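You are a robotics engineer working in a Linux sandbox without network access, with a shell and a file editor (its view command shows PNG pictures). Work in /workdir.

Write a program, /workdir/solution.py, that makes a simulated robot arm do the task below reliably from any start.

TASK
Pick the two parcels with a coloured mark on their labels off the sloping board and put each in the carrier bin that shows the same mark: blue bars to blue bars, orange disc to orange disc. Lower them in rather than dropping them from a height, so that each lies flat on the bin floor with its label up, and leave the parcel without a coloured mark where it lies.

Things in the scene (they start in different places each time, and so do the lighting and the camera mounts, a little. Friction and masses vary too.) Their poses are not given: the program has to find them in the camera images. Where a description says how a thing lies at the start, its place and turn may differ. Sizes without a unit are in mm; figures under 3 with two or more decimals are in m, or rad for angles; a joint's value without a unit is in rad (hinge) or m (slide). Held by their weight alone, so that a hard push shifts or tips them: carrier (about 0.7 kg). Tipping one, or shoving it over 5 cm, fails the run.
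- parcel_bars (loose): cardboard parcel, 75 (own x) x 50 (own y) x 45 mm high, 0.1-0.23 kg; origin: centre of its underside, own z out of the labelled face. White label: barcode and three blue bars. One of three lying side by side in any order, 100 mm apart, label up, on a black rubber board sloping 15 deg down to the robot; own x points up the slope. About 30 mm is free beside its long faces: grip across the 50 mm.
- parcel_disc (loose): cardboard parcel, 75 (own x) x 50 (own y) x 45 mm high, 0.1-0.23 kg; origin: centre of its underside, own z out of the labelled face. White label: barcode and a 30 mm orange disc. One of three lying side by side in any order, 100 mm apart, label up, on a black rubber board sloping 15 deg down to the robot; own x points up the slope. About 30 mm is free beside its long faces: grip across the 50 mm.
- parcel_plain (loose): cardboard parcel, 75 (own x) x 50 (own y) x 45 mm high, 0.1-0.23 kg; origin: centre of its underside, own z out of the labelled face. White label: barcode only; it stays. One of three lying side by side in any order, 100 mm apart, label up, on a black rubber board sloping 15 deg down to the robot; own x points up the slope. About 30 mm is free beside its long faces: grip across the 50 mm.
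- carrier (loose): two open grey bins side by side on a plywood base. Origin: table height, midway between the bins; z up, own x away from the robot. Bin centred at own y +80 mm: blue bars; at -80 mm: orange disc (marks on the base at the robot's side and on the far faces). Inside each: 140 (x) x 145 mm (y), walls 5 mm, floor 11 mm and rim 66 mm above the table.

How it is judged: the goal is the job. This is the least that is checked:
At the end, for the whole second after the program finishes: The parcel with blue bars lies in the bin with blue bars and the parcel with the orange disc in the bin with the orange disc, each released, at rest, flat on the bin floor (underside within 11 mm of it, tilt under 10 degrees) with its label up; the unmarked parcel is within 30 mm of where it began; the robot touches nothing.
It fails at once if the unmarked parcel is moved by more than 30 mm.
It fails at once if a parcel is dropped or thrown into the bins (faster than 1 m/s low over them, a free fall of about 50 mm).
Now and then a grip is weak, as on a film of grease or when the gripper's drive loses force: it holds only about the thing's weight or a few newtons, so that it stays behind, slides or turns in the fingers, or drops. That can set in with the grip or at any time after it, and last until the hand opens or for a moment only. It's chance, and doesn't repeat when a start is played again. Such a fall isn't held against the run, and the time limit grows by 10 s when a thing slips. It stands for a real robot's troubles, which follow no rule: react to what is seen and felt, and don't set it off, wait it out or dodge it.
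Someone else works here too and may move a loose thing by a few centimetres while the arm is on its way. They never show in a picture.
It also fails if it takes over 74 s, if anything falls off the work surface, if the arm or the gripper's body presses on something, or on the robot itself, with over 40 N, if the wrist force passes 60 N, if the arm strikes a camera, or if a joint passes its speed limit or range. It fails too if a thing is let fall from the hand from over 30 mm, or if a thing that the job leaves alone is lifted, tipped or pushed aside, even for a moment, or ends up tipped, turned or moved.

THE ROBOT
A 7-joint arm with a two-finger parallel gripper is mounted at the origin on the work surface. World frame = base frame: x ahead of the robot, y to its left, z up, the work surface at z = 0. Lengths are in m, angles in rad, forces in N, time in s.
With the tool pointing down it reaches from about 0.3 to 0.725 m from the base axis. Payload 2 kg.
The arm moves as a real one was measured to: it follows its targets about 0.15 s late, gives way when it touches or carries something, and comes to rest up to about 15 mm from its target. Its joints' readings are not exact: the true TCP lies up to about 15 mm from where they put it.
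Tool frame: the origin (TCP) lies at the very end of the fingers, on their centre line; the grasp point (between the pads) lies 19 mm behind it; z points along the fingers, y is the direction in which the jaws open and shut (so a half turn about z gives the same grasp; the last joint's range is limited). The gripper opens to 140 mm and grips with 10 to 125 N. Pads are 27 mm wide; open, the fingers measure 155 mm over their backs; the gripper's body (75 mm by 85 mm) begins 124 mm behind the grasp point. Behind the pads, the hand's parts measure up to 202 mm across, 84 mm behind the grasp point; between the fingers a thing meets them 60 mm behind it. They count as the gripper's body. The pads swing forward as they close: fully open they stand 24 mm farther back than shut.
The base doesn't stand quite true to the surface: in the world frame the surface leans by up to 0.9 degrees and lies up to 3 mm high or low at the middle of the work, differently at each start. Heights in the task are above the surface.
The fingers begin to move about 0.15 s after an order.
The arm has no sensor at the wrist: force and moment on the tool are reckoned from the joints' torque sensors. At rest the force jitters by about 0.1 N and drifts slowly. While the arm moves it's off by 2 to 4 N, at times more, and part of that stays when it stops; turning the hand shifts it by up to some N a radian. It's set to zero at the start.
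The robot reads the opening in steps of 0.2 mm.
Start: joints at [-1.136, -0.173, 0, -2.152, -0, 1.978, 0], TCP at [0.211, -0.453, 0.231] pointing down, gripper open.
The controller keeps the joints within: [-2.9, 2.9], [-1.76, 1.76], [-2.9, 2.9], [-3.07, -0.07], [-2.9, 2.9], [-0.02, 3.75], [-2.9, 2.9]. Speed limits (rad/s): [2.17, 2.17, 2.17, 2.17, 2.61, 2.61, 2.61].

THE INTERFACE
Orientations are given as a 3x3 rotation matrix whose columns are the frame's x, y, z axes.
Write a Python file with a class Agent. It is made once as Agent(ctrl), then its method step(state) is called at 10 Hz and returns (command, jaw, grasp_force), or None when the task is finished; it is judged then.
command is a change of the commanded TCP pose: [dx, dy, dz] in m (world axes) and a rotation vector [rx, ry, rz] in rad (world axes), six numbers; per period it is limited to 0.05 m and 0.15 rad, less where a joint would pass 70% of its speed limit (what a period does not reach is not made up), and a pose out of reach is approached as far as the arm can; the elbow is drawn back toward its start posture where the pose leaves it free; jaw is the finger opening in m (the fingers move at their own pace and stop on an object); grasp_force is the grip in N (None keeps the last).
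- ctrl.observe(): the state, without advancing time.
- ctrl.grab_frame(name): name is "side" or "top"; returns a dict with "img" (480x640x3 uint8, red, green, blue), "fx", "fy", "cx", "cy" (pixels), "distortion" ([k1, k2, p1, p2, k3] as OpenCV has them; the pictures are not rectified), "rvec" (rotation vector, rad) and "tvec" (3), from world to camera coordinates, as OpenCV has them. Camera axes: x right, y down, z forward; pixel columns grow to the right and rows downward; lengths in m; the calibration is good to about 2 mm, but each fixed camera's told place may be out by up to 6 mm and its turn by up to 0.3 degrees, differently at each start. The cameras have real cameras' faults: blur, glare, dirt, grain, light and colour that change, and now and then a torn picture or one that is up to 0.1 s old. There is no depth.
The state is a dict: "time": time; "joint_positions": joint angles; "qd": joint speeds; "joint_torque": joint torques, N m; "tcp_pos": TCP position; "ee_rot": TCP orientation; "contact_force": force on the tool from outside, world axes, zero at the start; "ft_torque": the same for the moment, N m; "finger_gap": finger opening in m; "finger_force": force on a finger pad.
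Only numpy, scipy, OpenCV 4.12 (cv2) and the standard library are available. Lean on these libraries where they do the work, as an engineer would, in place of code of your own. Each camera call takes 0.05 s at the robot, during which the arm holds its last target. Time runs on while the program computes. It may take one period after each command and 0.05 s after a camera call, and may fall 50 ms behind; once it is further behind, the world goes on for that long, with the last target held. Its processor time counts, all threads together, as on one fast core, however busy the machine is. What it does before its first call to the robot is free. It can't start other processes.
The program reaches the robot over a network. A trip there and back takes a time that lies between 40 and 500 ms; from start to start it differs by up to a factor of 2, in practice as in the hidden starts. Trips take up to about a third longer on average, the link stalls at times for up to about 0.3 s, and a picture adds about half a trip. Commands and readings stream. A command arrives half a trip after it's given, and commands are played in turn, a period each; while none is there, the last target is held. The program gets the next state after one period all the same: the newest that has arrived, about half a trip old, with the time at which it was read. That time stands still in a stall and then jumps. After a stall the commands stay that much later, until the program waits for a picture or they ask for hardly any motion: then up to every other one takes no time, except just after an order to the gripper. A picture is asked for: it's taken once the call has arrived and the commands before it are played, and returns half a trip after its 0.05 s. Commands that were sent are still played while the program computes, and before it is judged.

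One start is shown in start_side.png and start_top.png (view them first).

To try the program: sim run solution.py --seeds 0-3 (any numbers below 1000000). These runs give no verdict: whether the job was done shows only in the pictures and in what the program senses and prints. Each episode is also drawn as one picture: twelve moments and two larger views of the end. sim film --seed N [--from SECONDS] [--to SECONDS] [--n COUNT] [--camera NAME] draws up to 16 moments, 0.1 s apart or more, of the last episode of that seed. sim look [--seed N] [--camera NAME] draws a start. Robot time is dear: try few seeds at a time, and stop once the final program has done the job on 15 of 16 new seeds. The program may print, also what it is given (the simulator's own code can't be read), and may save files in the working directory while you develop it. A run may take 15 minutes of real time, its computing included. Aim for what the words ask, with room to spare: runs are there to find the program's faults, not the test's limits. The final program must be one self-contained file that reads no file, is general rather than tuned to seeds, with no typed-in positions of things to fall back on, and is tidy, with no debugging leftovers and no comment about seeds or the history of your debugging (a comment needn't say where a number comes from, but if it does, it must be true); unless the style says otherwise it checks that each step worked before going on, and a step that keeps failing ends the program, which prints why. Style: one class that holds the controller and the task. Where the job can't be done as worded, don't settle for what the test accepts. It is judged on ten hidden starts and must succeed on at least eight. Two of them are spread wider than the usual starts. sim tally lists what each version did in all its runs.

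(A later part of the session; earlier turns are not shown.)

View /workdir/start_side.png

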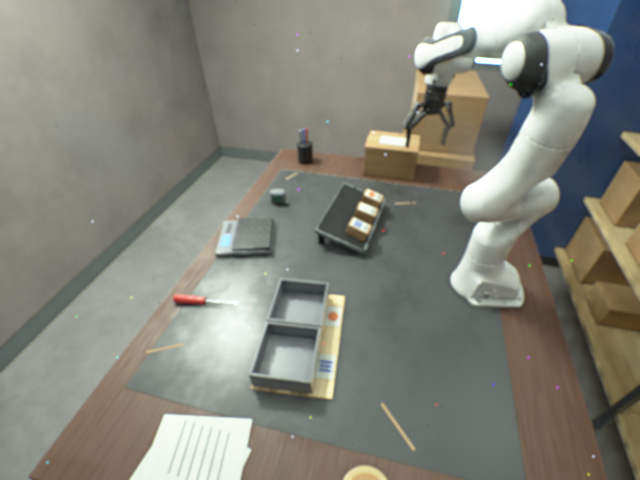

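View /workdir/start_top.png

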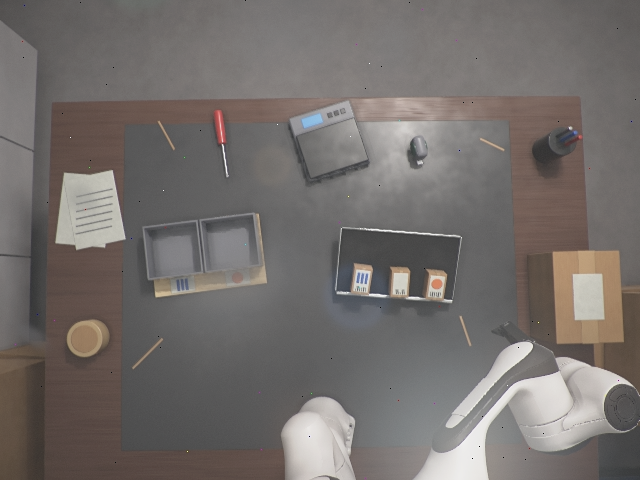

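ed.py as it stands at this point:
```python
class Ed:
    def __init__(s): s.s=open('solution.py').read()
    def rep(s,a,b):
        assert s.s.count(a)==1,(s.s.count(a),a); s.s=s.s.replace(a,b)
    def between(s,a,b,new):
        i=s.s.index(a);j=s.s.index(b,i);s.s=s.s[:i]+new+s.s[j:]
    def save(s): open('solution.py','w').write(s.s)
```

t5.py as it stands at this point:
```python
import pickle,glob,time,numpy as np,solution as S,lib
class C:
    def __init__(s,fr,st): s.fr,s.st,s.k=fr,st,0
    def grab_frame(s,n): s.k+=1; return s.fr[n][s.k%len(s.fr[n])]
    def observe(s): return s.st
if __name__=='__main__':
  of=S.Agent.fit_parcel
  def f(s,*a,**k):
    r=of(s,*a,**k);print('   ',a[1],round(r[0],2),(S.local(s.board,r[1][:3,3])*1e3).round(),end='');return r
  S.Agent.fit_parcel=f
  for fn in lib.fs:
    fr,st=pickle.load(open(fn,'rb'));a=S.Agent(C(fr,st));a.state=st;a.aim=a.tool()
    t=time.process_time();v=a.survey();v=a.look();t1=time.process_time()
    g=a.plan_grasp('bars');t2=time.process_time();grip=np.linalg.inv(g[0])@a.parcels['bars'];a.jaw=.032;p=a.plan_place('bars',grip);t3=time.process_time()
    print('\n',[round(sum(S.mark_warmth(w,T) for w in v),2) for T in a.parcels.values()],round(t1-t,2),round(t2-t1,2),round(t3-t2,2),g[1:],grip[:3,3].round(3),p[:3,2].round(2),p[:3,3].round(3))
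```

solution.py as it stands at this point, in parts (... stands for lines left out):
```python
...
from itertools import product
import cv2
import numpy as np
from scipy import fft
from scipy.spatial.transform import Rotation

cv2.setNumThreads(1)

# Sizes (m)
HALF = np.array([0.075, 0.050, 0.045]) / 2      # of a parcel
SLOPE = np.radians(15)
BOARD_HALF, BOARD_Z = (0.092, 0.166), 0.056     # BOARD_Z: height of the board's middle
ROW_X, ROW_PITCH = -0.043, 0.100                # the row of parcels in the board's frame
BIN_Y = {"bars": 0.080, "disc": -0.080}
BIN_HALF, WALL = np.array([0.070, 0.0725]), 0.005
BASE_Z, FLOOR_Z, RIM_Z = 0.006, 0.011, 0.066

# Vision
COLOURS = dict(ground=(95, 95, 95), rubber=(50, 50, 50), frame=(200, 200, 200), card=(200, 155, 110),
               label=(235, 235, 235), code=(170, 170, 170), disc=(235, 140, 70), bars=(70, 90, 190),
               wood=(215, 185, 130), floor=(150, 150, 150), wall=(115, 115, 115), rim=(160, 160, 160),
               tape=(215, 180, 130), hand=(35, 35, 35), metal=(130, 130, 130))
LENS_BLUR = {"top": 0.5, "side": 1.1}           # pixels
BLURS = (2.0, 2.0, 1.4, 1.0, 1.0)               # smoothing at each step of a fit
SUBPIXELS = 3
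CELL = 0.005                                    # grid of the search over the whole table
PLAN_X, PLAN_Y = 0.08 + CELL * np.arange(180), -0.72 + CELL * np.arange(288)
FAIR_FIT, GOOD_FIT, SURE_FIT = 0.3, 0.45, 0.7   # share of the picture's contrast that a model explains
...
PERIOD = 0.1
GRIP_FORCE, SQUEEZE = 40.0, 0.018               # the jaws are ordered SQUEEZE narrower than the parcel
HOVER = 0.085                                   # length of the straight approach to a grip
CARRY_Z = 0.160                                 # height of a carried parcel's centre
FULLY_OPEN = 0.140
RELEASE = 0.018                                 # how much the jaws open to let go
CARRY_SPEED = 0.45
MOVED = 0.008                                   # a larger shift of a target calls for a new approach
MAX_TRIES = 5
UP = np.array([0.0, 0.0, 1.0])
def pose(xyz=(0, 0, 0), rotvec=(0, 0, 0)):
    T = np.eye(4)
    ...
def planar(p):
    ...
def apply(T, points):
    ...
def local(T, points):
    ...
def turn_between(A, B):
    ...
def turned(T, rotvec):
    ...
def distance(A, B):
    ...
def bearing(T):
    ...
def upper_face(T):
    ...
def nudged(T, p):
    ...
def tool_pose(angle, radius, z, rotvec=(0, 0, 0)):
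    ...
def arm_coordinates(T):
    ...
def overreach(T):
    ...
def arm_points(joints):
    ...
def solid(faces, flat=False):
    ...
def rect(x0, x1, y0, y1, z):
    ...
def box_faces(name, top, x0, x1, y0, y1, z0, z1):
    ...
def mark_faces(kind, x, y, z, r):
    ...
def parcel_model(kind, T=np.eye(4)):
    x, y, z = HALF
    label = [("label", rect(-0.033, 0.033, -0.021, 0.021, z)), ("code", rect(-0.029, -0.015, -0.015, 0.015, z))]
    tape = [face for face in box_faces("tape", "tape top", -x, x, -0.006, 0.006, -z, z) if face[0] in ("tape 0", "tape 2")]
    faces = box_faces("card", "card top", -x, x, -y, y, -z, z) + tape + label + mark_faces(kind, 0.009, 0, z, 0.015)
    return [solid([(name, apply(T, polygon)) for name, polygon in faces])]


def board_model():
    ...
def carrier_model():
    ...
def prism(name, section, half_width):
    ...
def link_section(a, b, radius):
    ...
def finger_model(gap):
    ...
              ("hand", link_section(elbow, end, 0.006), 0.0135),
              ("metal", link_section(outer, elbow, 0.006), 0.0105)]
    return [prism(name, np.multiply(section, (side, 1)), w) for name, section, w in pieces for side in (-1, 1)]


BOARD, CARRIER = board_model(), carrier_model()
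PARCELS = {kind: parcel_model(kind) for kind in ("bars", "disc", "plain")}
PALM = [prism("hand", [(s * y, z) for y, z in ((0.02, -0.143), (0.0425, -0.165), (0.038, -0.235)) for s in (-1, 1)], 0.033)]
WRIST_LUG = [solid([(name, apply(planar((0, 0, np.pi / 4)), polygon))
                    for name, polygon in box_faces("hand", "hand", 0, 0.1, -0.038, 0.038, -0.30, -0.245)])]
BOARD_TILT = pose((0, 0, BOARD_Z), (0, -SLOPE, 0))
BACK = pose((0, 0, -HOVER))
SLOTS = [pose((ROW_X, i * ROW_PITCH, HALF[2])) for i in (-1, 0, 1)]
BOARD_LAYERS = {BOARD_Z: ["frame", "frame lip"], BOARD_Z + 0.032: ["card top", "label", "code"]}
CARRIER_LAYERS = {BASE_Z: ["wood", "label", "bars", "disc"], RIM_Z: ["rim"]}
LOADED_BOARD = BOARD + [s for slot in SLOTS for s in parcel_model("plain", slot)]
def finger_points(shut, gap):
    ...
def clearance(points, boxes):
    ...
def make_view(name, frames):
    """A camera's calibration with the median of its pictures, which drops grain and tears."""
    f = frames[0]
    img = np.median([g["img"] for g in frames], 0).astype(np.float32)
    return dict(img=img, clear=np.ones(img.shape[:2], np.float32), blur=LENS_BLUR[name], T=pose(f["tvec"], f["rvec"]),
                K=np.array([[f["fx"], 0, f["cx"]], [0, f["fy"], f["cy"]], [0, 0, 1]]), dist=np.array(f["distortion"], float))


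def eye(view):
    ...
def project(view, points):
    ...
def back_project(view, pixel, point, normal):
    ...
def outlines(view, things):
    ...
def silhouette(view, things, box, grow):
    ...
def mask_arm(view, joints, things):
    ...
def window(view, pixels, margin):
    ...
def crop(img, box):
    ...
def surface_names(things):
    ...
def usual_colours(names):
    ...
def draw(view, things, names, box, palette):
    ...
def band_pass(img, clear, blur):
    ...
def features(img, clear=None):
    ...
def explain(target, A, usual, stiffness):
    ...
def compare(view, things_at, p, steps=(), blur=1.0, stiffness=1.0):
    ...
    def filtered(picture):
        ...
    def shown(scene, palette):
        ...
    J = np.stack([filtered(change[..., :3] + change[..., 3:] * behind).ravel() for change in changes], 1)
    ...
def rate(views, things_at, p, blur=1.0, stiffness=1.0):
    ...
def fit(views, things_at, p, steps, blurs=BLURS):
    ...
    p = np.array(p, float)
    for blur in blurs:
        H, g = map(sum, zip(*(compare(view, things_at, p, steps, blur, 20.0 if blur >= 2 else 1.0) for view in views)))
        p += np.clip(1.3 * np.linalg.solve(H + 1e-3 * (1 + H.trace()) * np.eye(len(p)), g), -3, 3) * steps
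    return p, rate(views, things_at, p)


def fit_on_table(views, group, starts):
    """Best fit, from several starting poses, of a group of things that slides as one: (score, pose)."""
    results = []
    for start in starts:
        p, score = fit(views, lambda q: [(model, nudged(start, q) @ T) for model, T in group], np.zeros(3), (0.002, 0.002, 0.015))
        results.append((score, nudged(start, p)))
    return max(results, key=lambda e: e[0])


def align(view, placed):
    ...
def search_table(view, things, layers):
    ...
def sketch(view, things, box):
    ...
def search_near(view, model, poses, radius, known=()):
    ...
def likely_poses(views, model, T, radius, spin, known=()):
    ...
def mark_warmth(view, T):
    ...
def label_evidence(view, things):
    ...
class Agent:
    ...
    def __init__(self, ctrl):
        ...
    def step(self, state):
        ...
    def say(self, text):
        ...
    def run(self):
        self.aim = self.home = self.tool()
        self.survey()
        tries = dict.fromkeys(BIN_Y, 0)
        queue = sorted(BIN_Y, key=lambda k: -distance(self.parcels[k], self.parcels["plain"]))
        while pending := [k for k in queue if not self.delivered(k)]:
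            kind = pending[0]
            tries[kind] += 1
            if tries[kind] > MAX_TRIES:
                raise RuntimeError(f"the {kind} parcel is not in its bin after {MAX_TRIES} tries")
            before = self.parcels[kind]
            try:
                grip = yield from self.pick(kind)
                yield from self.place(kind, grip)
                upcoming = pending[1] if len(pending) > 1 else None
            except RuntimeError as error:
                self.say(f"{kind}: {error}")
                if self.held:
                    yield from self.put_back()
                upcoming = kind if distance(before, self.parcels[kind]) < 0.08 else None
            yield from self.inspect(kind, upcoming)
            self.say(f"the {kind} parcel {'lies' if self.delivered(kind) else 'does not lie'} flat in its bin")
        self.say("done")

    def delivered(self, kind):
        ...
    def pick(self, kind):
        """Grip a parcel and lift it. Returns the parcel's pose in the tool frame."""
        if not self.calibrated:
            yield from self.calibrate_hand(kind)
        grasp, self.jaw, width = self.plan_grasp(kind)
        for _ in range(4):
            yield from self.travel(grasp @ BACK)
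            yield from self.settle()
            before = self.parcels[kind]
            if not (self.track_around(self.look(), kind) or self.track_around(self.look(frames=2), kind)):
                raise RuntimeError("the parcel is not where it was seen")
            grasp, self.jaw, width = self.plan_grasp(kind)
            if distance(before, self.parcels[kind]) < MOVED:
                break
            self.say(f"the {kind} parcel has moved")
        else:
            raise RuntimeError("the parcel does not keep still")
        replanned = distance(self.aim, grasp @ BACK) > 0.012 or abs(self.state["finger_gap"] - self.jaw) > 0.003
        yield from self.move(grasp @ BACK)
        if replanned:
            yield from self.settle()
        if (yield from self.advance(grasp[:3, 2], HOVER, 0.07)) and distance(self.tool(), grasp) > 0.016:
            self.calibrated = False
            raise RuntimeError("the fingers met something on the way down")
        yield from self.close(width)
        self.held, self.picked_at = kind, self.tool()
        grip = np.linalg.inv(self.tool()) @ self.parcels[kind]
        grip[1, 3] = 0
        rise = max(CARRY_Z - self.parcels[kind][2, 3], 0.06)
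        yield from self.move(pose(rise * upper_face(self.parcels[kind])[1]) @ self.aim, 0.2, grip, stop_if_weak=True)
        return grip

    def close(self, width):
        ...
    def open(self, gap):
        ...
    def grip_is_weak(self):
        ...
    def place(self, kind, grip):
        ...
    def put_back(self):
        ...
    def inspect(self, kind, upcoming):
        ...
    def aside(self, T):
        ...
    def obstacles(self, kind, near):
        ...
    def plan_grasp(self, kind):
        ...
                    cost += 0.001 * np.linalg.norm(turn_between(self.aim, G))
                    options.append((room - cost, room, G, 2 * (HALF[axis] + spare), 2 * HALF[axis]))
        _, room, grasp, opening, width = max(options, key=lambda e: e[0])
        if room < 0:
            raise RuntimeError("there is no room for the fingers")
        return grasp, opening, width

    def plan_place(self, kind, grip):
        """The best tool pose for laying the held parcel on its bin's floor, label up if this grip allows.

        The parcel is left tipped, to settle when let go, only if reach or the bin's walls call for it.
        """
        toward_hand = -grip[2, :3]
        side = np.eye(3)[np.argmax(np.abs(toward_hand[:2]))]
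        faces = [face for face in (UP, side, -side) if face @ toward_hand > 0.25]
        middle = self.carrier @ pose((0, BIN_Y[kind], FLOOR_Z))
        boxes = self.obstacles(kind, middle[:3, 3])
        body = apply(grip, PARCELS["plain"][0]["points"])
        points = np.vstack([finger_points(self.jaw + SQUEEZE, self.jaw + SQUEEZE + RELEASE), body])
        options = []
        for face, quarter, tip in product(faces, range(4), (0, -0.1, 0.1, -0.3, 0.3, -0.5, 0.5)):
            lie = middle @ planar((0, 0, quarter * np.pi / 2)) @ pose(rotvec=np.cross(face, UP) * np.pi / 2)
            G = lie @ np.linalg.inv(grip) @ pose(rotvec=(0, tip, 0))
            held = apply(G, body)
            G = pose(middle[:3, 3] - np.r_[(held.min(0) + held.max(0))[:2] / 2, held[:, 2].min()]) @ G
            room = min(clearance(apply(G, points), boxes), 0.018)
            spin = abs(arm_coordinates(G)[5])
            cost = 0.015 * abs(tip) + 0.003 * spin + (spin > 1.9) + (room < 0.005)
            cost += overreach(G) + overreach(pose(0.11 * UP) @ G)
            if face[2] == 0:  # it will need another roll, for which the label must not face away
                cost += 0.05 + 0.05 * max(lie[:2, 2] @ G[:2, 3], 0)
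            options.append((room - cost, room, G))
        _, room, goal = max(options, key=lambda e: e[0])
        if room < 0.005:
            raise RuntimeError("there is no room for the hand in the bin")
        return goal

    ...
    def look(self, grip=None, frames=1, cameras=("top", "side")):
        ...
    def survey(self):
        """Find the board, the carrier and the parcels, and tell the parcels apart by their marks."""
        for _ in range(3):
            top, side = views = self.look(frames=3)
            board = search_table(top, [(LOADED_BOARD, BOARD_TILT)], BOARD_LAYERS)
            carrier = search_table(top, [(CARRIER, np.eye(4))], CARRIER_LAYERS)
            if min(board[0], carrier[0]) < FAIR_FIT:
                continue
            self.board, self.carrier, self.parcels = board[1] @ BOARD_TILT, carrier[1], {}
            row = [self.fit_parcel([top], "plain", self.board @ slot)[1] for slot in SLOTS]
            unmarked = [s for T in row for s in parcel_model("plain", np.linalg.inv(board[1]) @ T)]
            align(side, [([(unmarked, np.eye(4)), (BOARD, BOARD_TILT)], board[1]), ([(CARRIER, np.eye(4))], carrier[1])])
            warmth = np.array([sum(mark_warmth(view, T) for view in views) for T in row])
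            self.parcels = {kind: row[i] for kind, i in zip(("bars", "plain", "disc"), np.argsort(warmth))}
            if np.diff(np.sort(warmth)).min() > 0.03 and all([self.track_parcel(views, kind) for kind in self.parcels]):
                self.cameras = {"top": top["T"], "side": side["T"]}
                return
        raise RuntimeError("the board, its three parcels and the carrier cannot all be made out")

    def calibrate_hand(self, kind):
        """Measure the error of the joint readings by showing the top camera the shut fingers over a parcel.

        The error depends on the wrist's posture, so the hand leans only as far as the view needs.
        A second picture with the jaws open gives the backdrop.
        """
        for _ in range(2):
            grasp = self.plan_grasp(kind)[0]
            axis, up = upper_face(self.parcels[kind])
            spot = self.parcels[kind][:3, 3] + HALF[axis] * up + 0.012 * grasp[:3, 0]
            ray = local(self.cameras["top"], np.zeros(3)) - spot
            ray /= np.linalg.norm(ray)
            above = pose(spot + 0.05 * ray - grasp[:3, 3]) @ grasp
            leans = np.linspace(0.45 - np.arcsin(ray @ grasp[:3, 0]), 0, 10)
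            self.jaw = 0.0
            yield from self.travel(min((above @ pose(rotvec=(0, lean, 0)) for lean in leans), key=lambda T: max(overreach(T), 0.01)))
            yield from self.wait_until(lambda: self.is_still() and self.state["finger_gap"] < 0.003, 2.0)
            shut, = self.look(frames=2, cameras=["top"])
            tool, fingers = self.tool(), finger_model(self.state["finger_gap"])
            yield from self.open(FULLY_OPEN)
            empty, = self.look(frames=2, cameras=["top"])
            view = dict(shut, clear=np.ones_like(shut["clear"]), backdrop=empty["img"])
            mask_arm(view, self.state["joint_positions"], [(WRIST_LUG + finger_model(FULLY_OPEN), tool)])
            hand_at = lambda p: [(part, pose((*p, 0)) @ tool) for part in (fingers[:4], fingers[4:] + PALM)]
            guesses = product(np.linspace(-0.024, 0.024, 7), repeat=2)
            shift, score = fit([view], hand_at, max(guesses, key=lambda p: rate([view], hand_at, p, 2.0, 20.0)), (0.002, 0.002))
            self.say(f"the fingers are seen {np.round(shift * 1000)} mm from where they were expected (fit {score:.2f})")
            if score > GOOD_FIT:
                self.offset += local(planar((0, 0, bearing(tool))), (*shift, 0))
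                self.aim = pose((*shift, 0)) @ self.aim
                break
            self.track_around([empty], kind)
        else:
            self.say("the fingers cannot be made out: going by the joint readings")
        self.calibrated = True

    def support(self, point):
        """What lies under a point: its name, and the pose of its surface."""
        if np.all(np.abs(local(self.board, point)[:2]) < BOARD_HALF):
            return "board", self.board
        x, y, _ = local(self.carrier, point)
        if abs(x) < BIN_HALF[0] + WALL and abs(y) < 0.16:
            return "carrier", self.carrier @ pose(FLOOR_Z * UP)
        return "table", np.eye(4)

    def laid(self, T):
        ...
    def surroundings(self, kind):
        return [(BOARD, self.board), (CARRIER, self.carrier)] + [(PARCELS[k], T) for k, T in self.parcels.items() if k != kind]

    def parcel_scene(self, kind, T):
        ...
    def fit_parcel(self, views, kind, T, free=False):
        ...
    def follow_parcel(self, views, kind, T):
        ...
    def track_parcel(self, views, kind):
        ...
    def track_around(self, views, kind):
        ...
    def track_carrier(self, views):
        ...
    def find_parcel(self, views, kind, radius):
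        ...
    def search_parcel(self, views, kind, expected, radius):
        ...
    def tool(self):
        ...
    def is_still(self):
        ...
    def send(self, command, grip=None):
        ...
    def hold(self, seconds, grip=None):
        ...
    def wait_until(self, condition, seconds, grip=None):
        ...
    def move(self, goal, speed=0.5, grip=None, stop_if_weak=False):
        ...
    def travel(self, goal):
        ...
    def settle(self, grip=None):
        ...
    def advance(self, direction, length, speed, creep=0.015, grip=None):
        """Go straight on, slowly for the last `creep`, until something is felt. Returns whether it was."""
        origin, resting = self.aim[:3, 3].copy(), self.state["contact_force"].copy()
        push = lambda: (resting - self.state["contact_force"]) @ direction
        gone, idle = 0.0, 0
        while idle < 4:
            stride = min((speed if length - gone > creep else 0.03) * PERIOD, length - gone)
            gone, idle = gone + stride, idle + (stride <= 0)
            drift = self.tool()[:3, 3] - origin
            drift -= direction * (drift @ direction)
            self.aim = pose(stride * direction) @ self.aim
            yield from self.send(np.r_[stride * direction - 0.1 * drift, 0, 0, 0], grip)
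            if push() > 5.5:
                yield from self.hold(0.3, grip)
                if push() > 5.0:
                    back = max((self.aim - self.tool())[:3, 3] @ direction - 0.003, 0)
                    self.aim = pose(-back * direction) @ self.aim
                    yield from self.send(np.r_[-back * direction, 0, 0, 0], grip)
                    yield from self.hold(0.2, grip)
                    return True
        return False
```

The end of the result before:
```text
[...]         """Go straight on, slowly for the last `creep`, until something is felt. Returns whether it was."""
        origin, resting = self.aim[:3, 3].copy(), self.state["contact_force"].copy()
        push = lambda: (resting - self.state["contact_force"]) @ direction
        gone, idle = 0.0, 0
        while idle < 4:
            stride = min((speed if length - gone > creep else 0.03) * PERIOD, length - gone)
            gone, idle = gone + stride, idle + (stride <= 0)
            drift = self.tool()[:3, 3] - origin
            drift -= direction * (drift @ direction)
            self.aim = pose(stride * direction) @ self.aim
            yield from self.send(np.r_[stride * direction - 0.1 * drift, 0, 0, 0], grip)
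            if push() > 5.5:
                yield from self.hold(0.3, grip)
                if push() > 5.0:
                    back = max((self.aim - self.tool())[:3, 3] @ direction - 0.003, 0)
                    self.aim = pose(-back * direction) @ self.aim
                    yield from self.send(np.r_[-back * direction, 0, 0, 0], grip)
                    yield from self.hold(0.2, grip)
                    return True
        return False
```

```bash
cd /workdir; export OPENBLAS_NUM_THREADS=1; python3 - <<'E'
from ed import Ed
e=Ed()
e.rep('''        if (yield from self.advance(grasp[:3, 2], HOVER, 0.07)) and distance(self.tool(), grasp) > 0.016:
''','''        touched = yield from self.advance(grasp[:3, 2], HOVER, 0.07)
        if touched and local(self.tool(), grasp[:3, 3])[2] > 0.011:
''')
e.rep('''self.fit_parcel([top], "plain", self.board @ slot)''','''self.follow_parcel([top], "plain", self.board @ slot)''')
e.rep('''            align(side, [([(unmarked, np.eye(4)), (BOARD, BOARD_TILT)], board[1]), ([(CARRIER, np.eye(4))], carrier[1])])
            warmth = np.array([sum(mark_warmth(view, T) for view in views) for T in row])
            self.parcels = {kind: row[i] for kind, i in zip(("bars", "plain", "disc"), np.argsort(warmth))}
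            if np.diff(np.sort(warmth)).min() > 0.03 and all([self.track_parcel(views, kind) for kind in self.parcels]):
''','''            align(side, [([(unmarked, np.eye(4)), (BOARD, BOARD_TILT)], board[1]),
                         ([(CARRIER, np.eye(4))], carrier[1])])
            warmth = np.array([sum(mark_warmth(view, T) for view in views) for T in row])
            self.parcels = {kind: row[i] for kind, i in zip(("bars", "plain", "disc"), np.argsort(warmth))}
            if np.diff(np.sort(warmth)).min() > 0.03 and all(self.track_parcel(views, k) for k in self.parcels):
''')
e.between("    def calibrate_hand","    def support",'''    def calibrate_hand(self, kind):
        """Measure the error of the joint readings by showing the top camera the shut fingers over a parcel.

        A second picture, with the jaws open, gives the backdrop.
        """
        for _ in range(2):
            self.jaw = 0.0
            yield from self.travel(self.plan_showing(kind))
            yield from self.wait_until(lambda: self.is_still() and self.state["finger_gap"] < 0.003, 2.0)
            shut, = self.look(frames=2, cameras=["top"])
            tool, gap = self.tool(), self.state["finger_gap"]
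            yield from self.open(FULLY_OPEN)
            empty, = self.look(frames=2, cameras=["top"])
            view = dict(shut, clear=np.ones_like(shut["clear"]), backdrop=empty["img"])
            mask_arm(view, self.state["joint_positions"], [(WRIST_LUG + finger_model(FULLY_OPEN), tool)])
            shift, score = fit_fingers(view, tool, gap)
            if score > GOOD_FIT:
                self.say(f"the fingers are {np.linalg.norm(shift) * 1000:.0f} mm from where they were thought to be")
                self.offset += local(planar((0, 0, bearing(tool))), shift)
                self.aim = pose(shift) @ self.aim
                break
            self.track_around([empty], kind)
        else:
            self.say("the fingers cannot be made out: going by the joint readings")
        self.calibrated = True

''')
e.rep("    def plan_place(self",'''    def plan_showing(self, kind):
        """A tool pose in which the top camera sees the fingertips against a parcel.

        The joints' error depends on the wrist's posture, so the hand leans no more than the view needs.
        """
        grasp = self.plan_grasp(kind)[0]
        axis, up = upper_face(self.parcels[kind])
        spot = self.parcels[kind][:3, 3] + HALF[axis] * up + 0.012 * grasp[:3, 0]
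        ray = local(self.cameras["top"], np.zeros(3)) - spot
        ray /= np.linalg.norm(ray)
        above = pose(spot + 0.05 * ray - grasp[:3, 3]) @ grasp
        leans = np.linspace(0.45 - np.arcsin(ray @ grasp[:3, 0]), 0, 10)
        return min((above @ pose(rotvec=(0, lean, 0)) for lean in leans), key=lambda T: max(overreach(T), 0.01))

    def plan_place(self''')
e.rep("def fit_on_table(",'''def fit_fingers(view, tool, gap):
    """The level shift of the tool that brings the drawn fingers onto the seen ones, and its score."""
    fingers = finger_model(gap)

    def hand_at(p):
        return [(part, pose((*p, 0)) @ tool) for part in (fingers[:4], fingers[4:] + PALM)]

    start = max(product(np.linspace(-0.024, 0.024, 7), repeat=2), key=lambda p: rate([view], hand_at, p, 2.0, 20.0))
    shift, score = fit([view], hand_at, start, (0.002, 0.002))
    return np.r_[shift, 0], score


def fit_on_table(''')
e.rep('''        return [(BOARD, self.board), (CARRIER, self.carrier)] + [(PARCELS[k], T) for k, T in self.parcels.items() if k != kind]''','''        others = [(PARCELS[k], T) for k, T in self.parcels.items() if k != kind]
        return [(BOARD, self.board), (CARRIER, self.carrier)] + others''')
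e.rep('''        p, score = fit(views, lambda q: [(model, nudged(start, q) @ T) for model, T in group], np.zeros(3), (0.002, 0.002, 0.015))''','''        p, score = fit(views, lambda q: [(model, nudged(start, q) @ T) for model, T in group],
                       np.zeros(3), (0.002, 0.002, 0.015))''')
e.rep('''    tape = [face for face in box_faces("tape", "tape top", -x, x, -0.006, 0.006, -z, z) if face[0] in ("tape 0", "tape 2")]''','''    tape = box_faces("tape", "tape", -x, x, -0.006, 0.006, -z, z)[0:3:2]  # on the two ends''')
e.rep('''PALM = [prism("hand", [(s * y, z) for y, z in ((0.02, -0.143), (0.0425, -0.165), (0.038, -0.235)) for s in (-1, 1)], 0.033)]''','''PALM = [prism("hand", [(side * y, z) for y, z in ((0.02, -0.143), (0.0425, -0.165), (0.038, -0.235))
                       for side in (-1, 1)], 0.033)]''')
e.rep('''    return dict(img=img, clear=np.ones(img.shape[:2], np.float32), blur=LENS_BLUR[name], T=pose(f["tvec"], f["rvec"]),
                K=np.array([[f["fx"], 0, f["cx"]], [0, f["fy"], f["cy"]], [0, 0, 1]]), dist=np.array(f["distortion"], float))''','''    return dict(img=img, clear=np.ones(img.shape[:2], np.float32), blur=LENS_BLUR[name],
                T=pose(f["tvec"], f["rvec"]), dist=np.array(f["distortion"], float),
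                K=np.array([[f["fx"], 0, f["cx"]], [0, f["fy"], f["cy"]], [0, 0, 1]]))''')
e.rep('''        push = lambda: (resting - self.state["contact_force"]) @ direction
''','''
        def push():
            return (resting - self.state["contact_force"]) @ direction

''')
e.rep('''            self.say(f"the {kind} parcel {'lies' if self.delivered(kind) else 'does not lie'} flat in its bin")''','''            verdict = "lies flat in its bin" if self.delivered(kind) else "is still to be delivered"
            self.say(f"the {kind} parcel {verdict}")''')
e.rep("BOARD_Z: height of the board's middle","BOARD_Z: how high the board's legs hold its middle")
e.save()
E
awk 'length>120{print FNR": "length}' solution.py; python3 t5.py | grep -c float; sim run solution.py --seeds 100-107
```

```text
12
seed 100: ran (47.3 s, 3.1 s of it while the program computed)
  peaks (forces smoothed over 0.04 s; joint_speed as a share of its limit): {'wrist_N': 16.66, 'joint_speed': 0.62}
  printed:
      8.6 s: the fingers are 15 mm from where they were thought to be
     27.1 s: the disc parcel lies flat in its bin
     45.4 s: the bars parcel lies flat in its bin
     45.4 s: done
seed 101: ran (43.36 s, 2.99 s of it while the program computed)
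  peaks (forces smoothed over 0.04 s; joint_speed as a share of its limit): {'wrist_N': 13.7, 'joint_speed': 0.62}
  printed:
      5.5 s: the fingers are 10 mm from where they were thought to be
     21.2 s: the disc parcel lies flat in its bin
     41.4 s: the bars parcel lies flat in its bin
     41.4 s: done
seed 102: ran (58.71 s, 5.08 s of it while the program computed)
  peaks (forces smoothed over 0.04 s; joint_speed as a share of its limit): {'wrist_N': 10.79, 'joint_speed': 0.47}; upsets: ['carrier was moved 26 mm at 3.3 s']
  printed:
      9.0 s: the fingers are 9 mm from where they were thought to be
     13.8 s: disc: the grip gave way while lifting
     17.2 s: the disc parcel is still to be delivered
     37.8 s: the disc parcel lies flat in its bin
     56.2 s: the bars parcel lies flat in its bin
     56.2 s: done
seed 103: ran (45.58 s, 3.52 s of it while the program computed)
  peaks (forces smoothed over 0.04 s; joint_speed as a share of its limit): {'wrist_N': 18.61, 'joint_speed': 0.6}; upsets: ['carrier was moved 18 mm at 13.8 s']
  printed:
      7.7 s: the fingers are 16 mm from where they were thought to be
     16.2 s: the carrier has moved
     25.7 s: the disc parcel lies flat in its bin
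     43.6 s: the bars parcel lies flat in its bin
     43.6 s: done
seed 104: ran (50.34 s, 3.05 s of it while the program computed)
  peaks (forces smoothed over 0.04 s; joint_speed as a share of its limit): {'wrist_N': 11.19, 'joint_speed': 0.57}
  printed:
      9.1 s: the fingers are 16 mm from where they were thought to be
     28.5 s: the disc parcel lies flat in its bin
     48.4 s: the bars parcel lies flat in its bin
     48.4 s: done
seed 105: ran (45.37 s, 3.62 s of it while the program computed)
  peaks (forces smoothed over 0.04 s; joint_speed as a share of its limit): {'wrist_N': 9.56, 'joint_speed': 0.56}; upsets: ['carrier was moved 29 mm at 16.0 s']
  printed:
      8.3 s: the fingers are 8 mm from where they were thought to be
     17.4 s: the carrier has moved
     25.5 s: the bars parcel lies flat in its bin
     43.2 s: the disc parcel lies flat in its bin
     43.2 s: done
seed 106: ran (44.22 s, 3.51 s of it while the program computed)
  peaks (forces smoothed over 0.04 s; joint_speed as a share of its limit): {'wrist_N': 14.61, 'joint_speed': 0.63}
  printed:
      6.3 s: the fingers are 7 mm from where they were thought to be
     24.4 s: the bars parcel lies flat in its bin
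     42.2 s: the disc parcel lies flat in its bin
     42.2 s: done
seed 107: ran (45.53 s, 2.62 s of it while the program computed)
  peaks (forces smoothed over 0.04 s; joint_speed as a share of its limit): {'wrist_N': 11.8, 'joint_speed': 0.5}
  printed:
      6.7 s: the fingers are 9 mm from where they were thought to be
     24.4 s: the bars parcel lies flat in its bin
     43.8 s: the disc parcel lies flat in its bin
     43.8 s: done
seed 100 drawn, picture: /workdir/pics/film_56_100.png
seed 101 drawn, picture: /workdir/pics/film_56_101.png
seed 102 drawn, picture: /workdir/pics/film_56_102.png
seed 103 drawn, picture: /workdir/pics/film_56_103.png
seed 104 drawn, picture: /workdir/pics/film_56_104.png
seed 105 drawn, picture: /workdir/pics/film_56_105.png
seed 106 drawn, picture: /workdir/pics/film_56_106.png
seed 107 drawn, picture: /workdir/pics/film_56_107.png
8 run
```

```bash
cd /workdir; sim run solution.py --seeds 108-115 | grep -v drawn; python3 - <<'E'
import cv2,glob,numpy as np
ims=[]
for s in range(100,116):
    im=cv2.imread(glob.glob(f'pics/film_*_{s}.png')[0]);c=cv2.resize(im[675+110:675+300,110:490],None,fx=1.3,fy=1.3,interpolation=cv2.INTER_CUBIC);cv2.putText(c,str(s),(3,16),0,.6,(0,255,255),2);ims.append(c)
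cv2.imwrite('pics/ends.png',np.vstack([np.hstack(ims[i:i+4]) for i in range(0,16,4)]))
E
```

View /workdir/pics/ends.png

```text
seed 108: ran (43.54 s, 2.69 s of it while the program computed)
  peaks (forces smoothed over 0.04 s; joint_speed as a share of its limit): {'wrist_N': 15.4, 'joint_speed': 0.46}; upsets: ['carrier was moved 27 mm at 2.6 s']
  printed:
      5.6 s: the fingers are 8 mm from where they were thought to be
     15.1 s: the carrier has moved
     24.4 s: the bars parcel lies flat in its bin
     41.7 s: the disc parcel lies flat in its bin
     41.7 s: done
seed 109: ran (52.25 s, 2.81 s of it while the program computed)
  peaks (forces smoothed over 0.04 s; joint_speed as a share of its limit): {'wrist_N': 12.37, 'joint_speed': 0.72}
  printed:
      5.5 s: the fingers are 8 mm from where they were thought to be
     25.7 s: the bars parcel lies flat in its bin
     30.6 s: disc: the grip gave way while lifting
     33.8 s: the disc parcel is still to be delivered
     50.3 s: the disc parcel lies flat in its bin
     50.3 s: done
seed 110: ran (45.58 s, 3.04 s of it while the program computed)
  peaks (forces smoothed over 0.04 s; joint_speed as a share of its limit): {'wrist_N': 12.13, 'joint_speed': 0.52}
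  printed:
      6.7 s: the fingers are 18 mm from where they were thought to be
     22.9 s: the disc parcel lies flat in its bin
     43.7 s: the bars parcel lies flat in its bin
     43.7 s: done
seed 111: ran (44.61 s, 2.56 s of it while the program computed)
  peaks (forces smoothed over 0.04 s; joint_speed as a share of its limit): {'wrist_N': 14.04, 'joint_speed': 0.56}
  printed:
      8.1 s: the fingers are 11 mm from where they were thought to be
     25.5 s: the disc parcel lies flat in its bin
     42.8 s: the bars parcel lies flat in its bin
     42.8 s: done
seed 112: ran (58.2 s, 2.95 s of it while the program computed)
  peaks (forces smoothed over 0.04 s; joint_speed as a share of its limit): {'wrist_N': 16.16, 'joint_speed': 0.53}
  printed:
      8.4 s: the fingers are 9 mm from where they were thought to be
     14.1 s: bars: the grip gave way while lifting
     17.5 s: the bars parcel is still to be delivered
     36.5 s: the bars parcel lies flat in its bin
     56.3 s: the disc parcel lies flat in its bin
     56.3 s: done
seed 113: ran (41.76 s, 2.48 s of it while the program computed)
  peaks (forces smoothed over 0.04 s; joint_speed as a share of its limit): {'wrist_N': 13.25, 'joint_speed': 0.48}
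  printed:
      6.8 s: the fingers are 1 mm from where they were thought to be
     23.1 s: the bars parcel lies flat in its bin
     39.9 s: the disc parcel lies flat in its bin
     39.9 s: done
seed 114: ran (46.43 s, 2.78 s of it while the program computed)
  peaks (forces smoothed over 0.04 s; joint_speed as a share of its limit): {'wrist_N': 13.95, 'joint_speed': 0.45}
  printed:
      6.4 s: the fingers are 6 mm from where they were thought to be
     23.8 s: the disc parcel lies flat in its bin
     44.8 s: the bars parcel lies flat in its bin
     44.8 s: done
seed 115: ran (41.28 s, 2.52 s of it while the program computed)
  peaks (forces smoothed over 0.04 s; joint_speed as a share of its limit): {'wrist_N': 13.18, 'joint_speed': 0.56}
  printed:
      5.5 s: the fingers are 9 mm from where they were thought to be
     21.5 s: the disc parcel lies flat in its bin
     39.5 s: the bars parcel lies flat in its bin
     39.5 s: done
8 run
```

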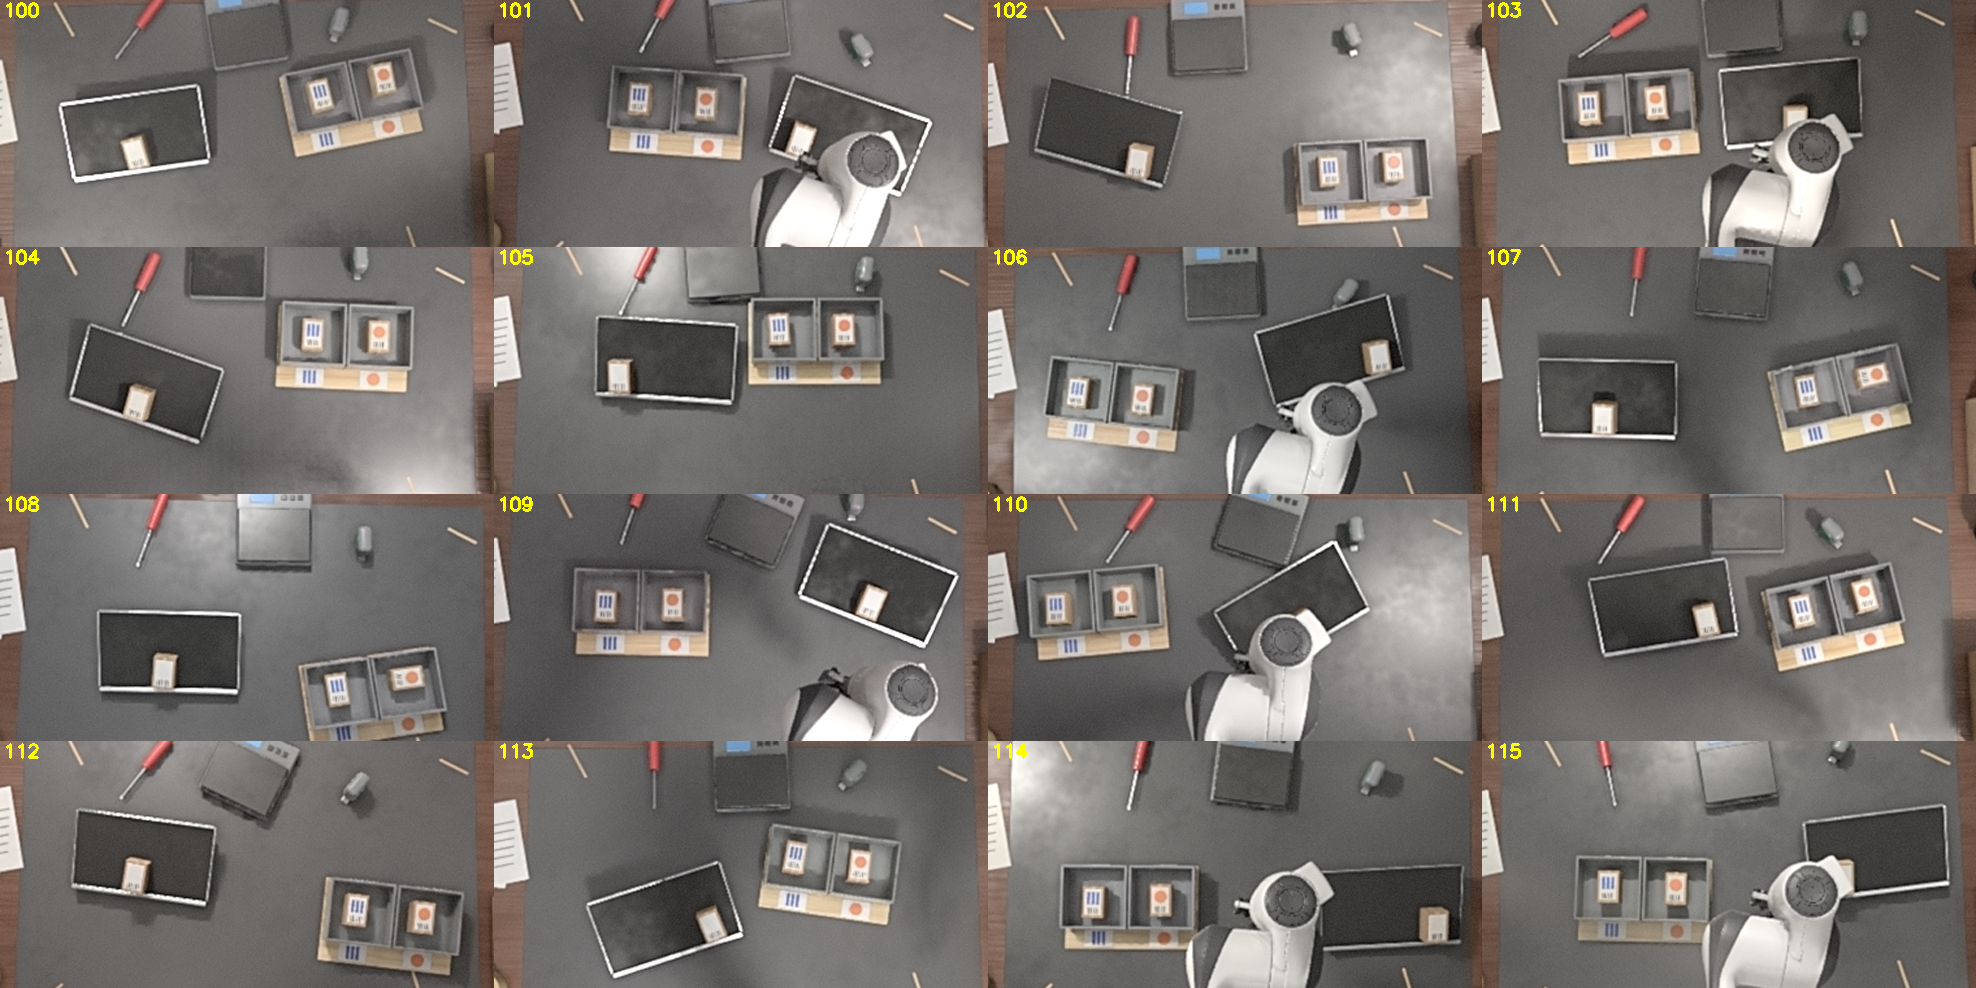

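```bash
cd /workdir; sim tally; grep -nE "open\(.*['\"]/|pickle|seed|debug" solution.py; grep -c "^class " solution.py; wc -l solution.py
```

```text
version 1, grab.py: 12 runs, on seeds 0-11; peak wrist force 0 N, highest fall 0 mm, largest shift of a thing to be left alone 0 mm
version 2, exp.py: 2 runs, on seeds 7-8; peak wrist force 17 N, highest fall 0 mm, largest shift of a thing to be left alone 568 mm
version 3, dev.py: 4 runs, on seeds 0-3; peak wrist force 15 N, highest fall 0 mm, largest shift of a thing to be left alone 0 mm
version 4, dev.py: 6 runs, on seeds 0-5; peak wrist force 12 N, highest fall 0 mm, largest shift of a thing to be left alone 0 mm
version 5, dev.py: 8 runs, on seeds 0-1,3-8; peak wrist force 11 N, highest fall 0 mm, largest shift of a thing to be left alone 0 mm
version 6, dev.py: 8 runs, on seeds 4-11; peak wrist force 18 N, highest fall 0 mm, largest shift of a thing to be left alone 0 mm
version 7, dev.py: 4 runs, on seeds 12-15; peak wrist force 18 N, highest fall 104 mm, largest shift of a thing to be left alone 0 mm
version 8, dev.py: 4 runs, on seeds 13-16; peak wrist force 12 N, highest fall 80 mm, largest shift of a thing to be left alone 0 mm
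version 9, solution.py as it stands: 16 runs, on seeds 100-115; peak wrist force 19 N, highest fall 0 mm, largest shift of a thing to be left alone 0 mm
1
1094 solution.py
```

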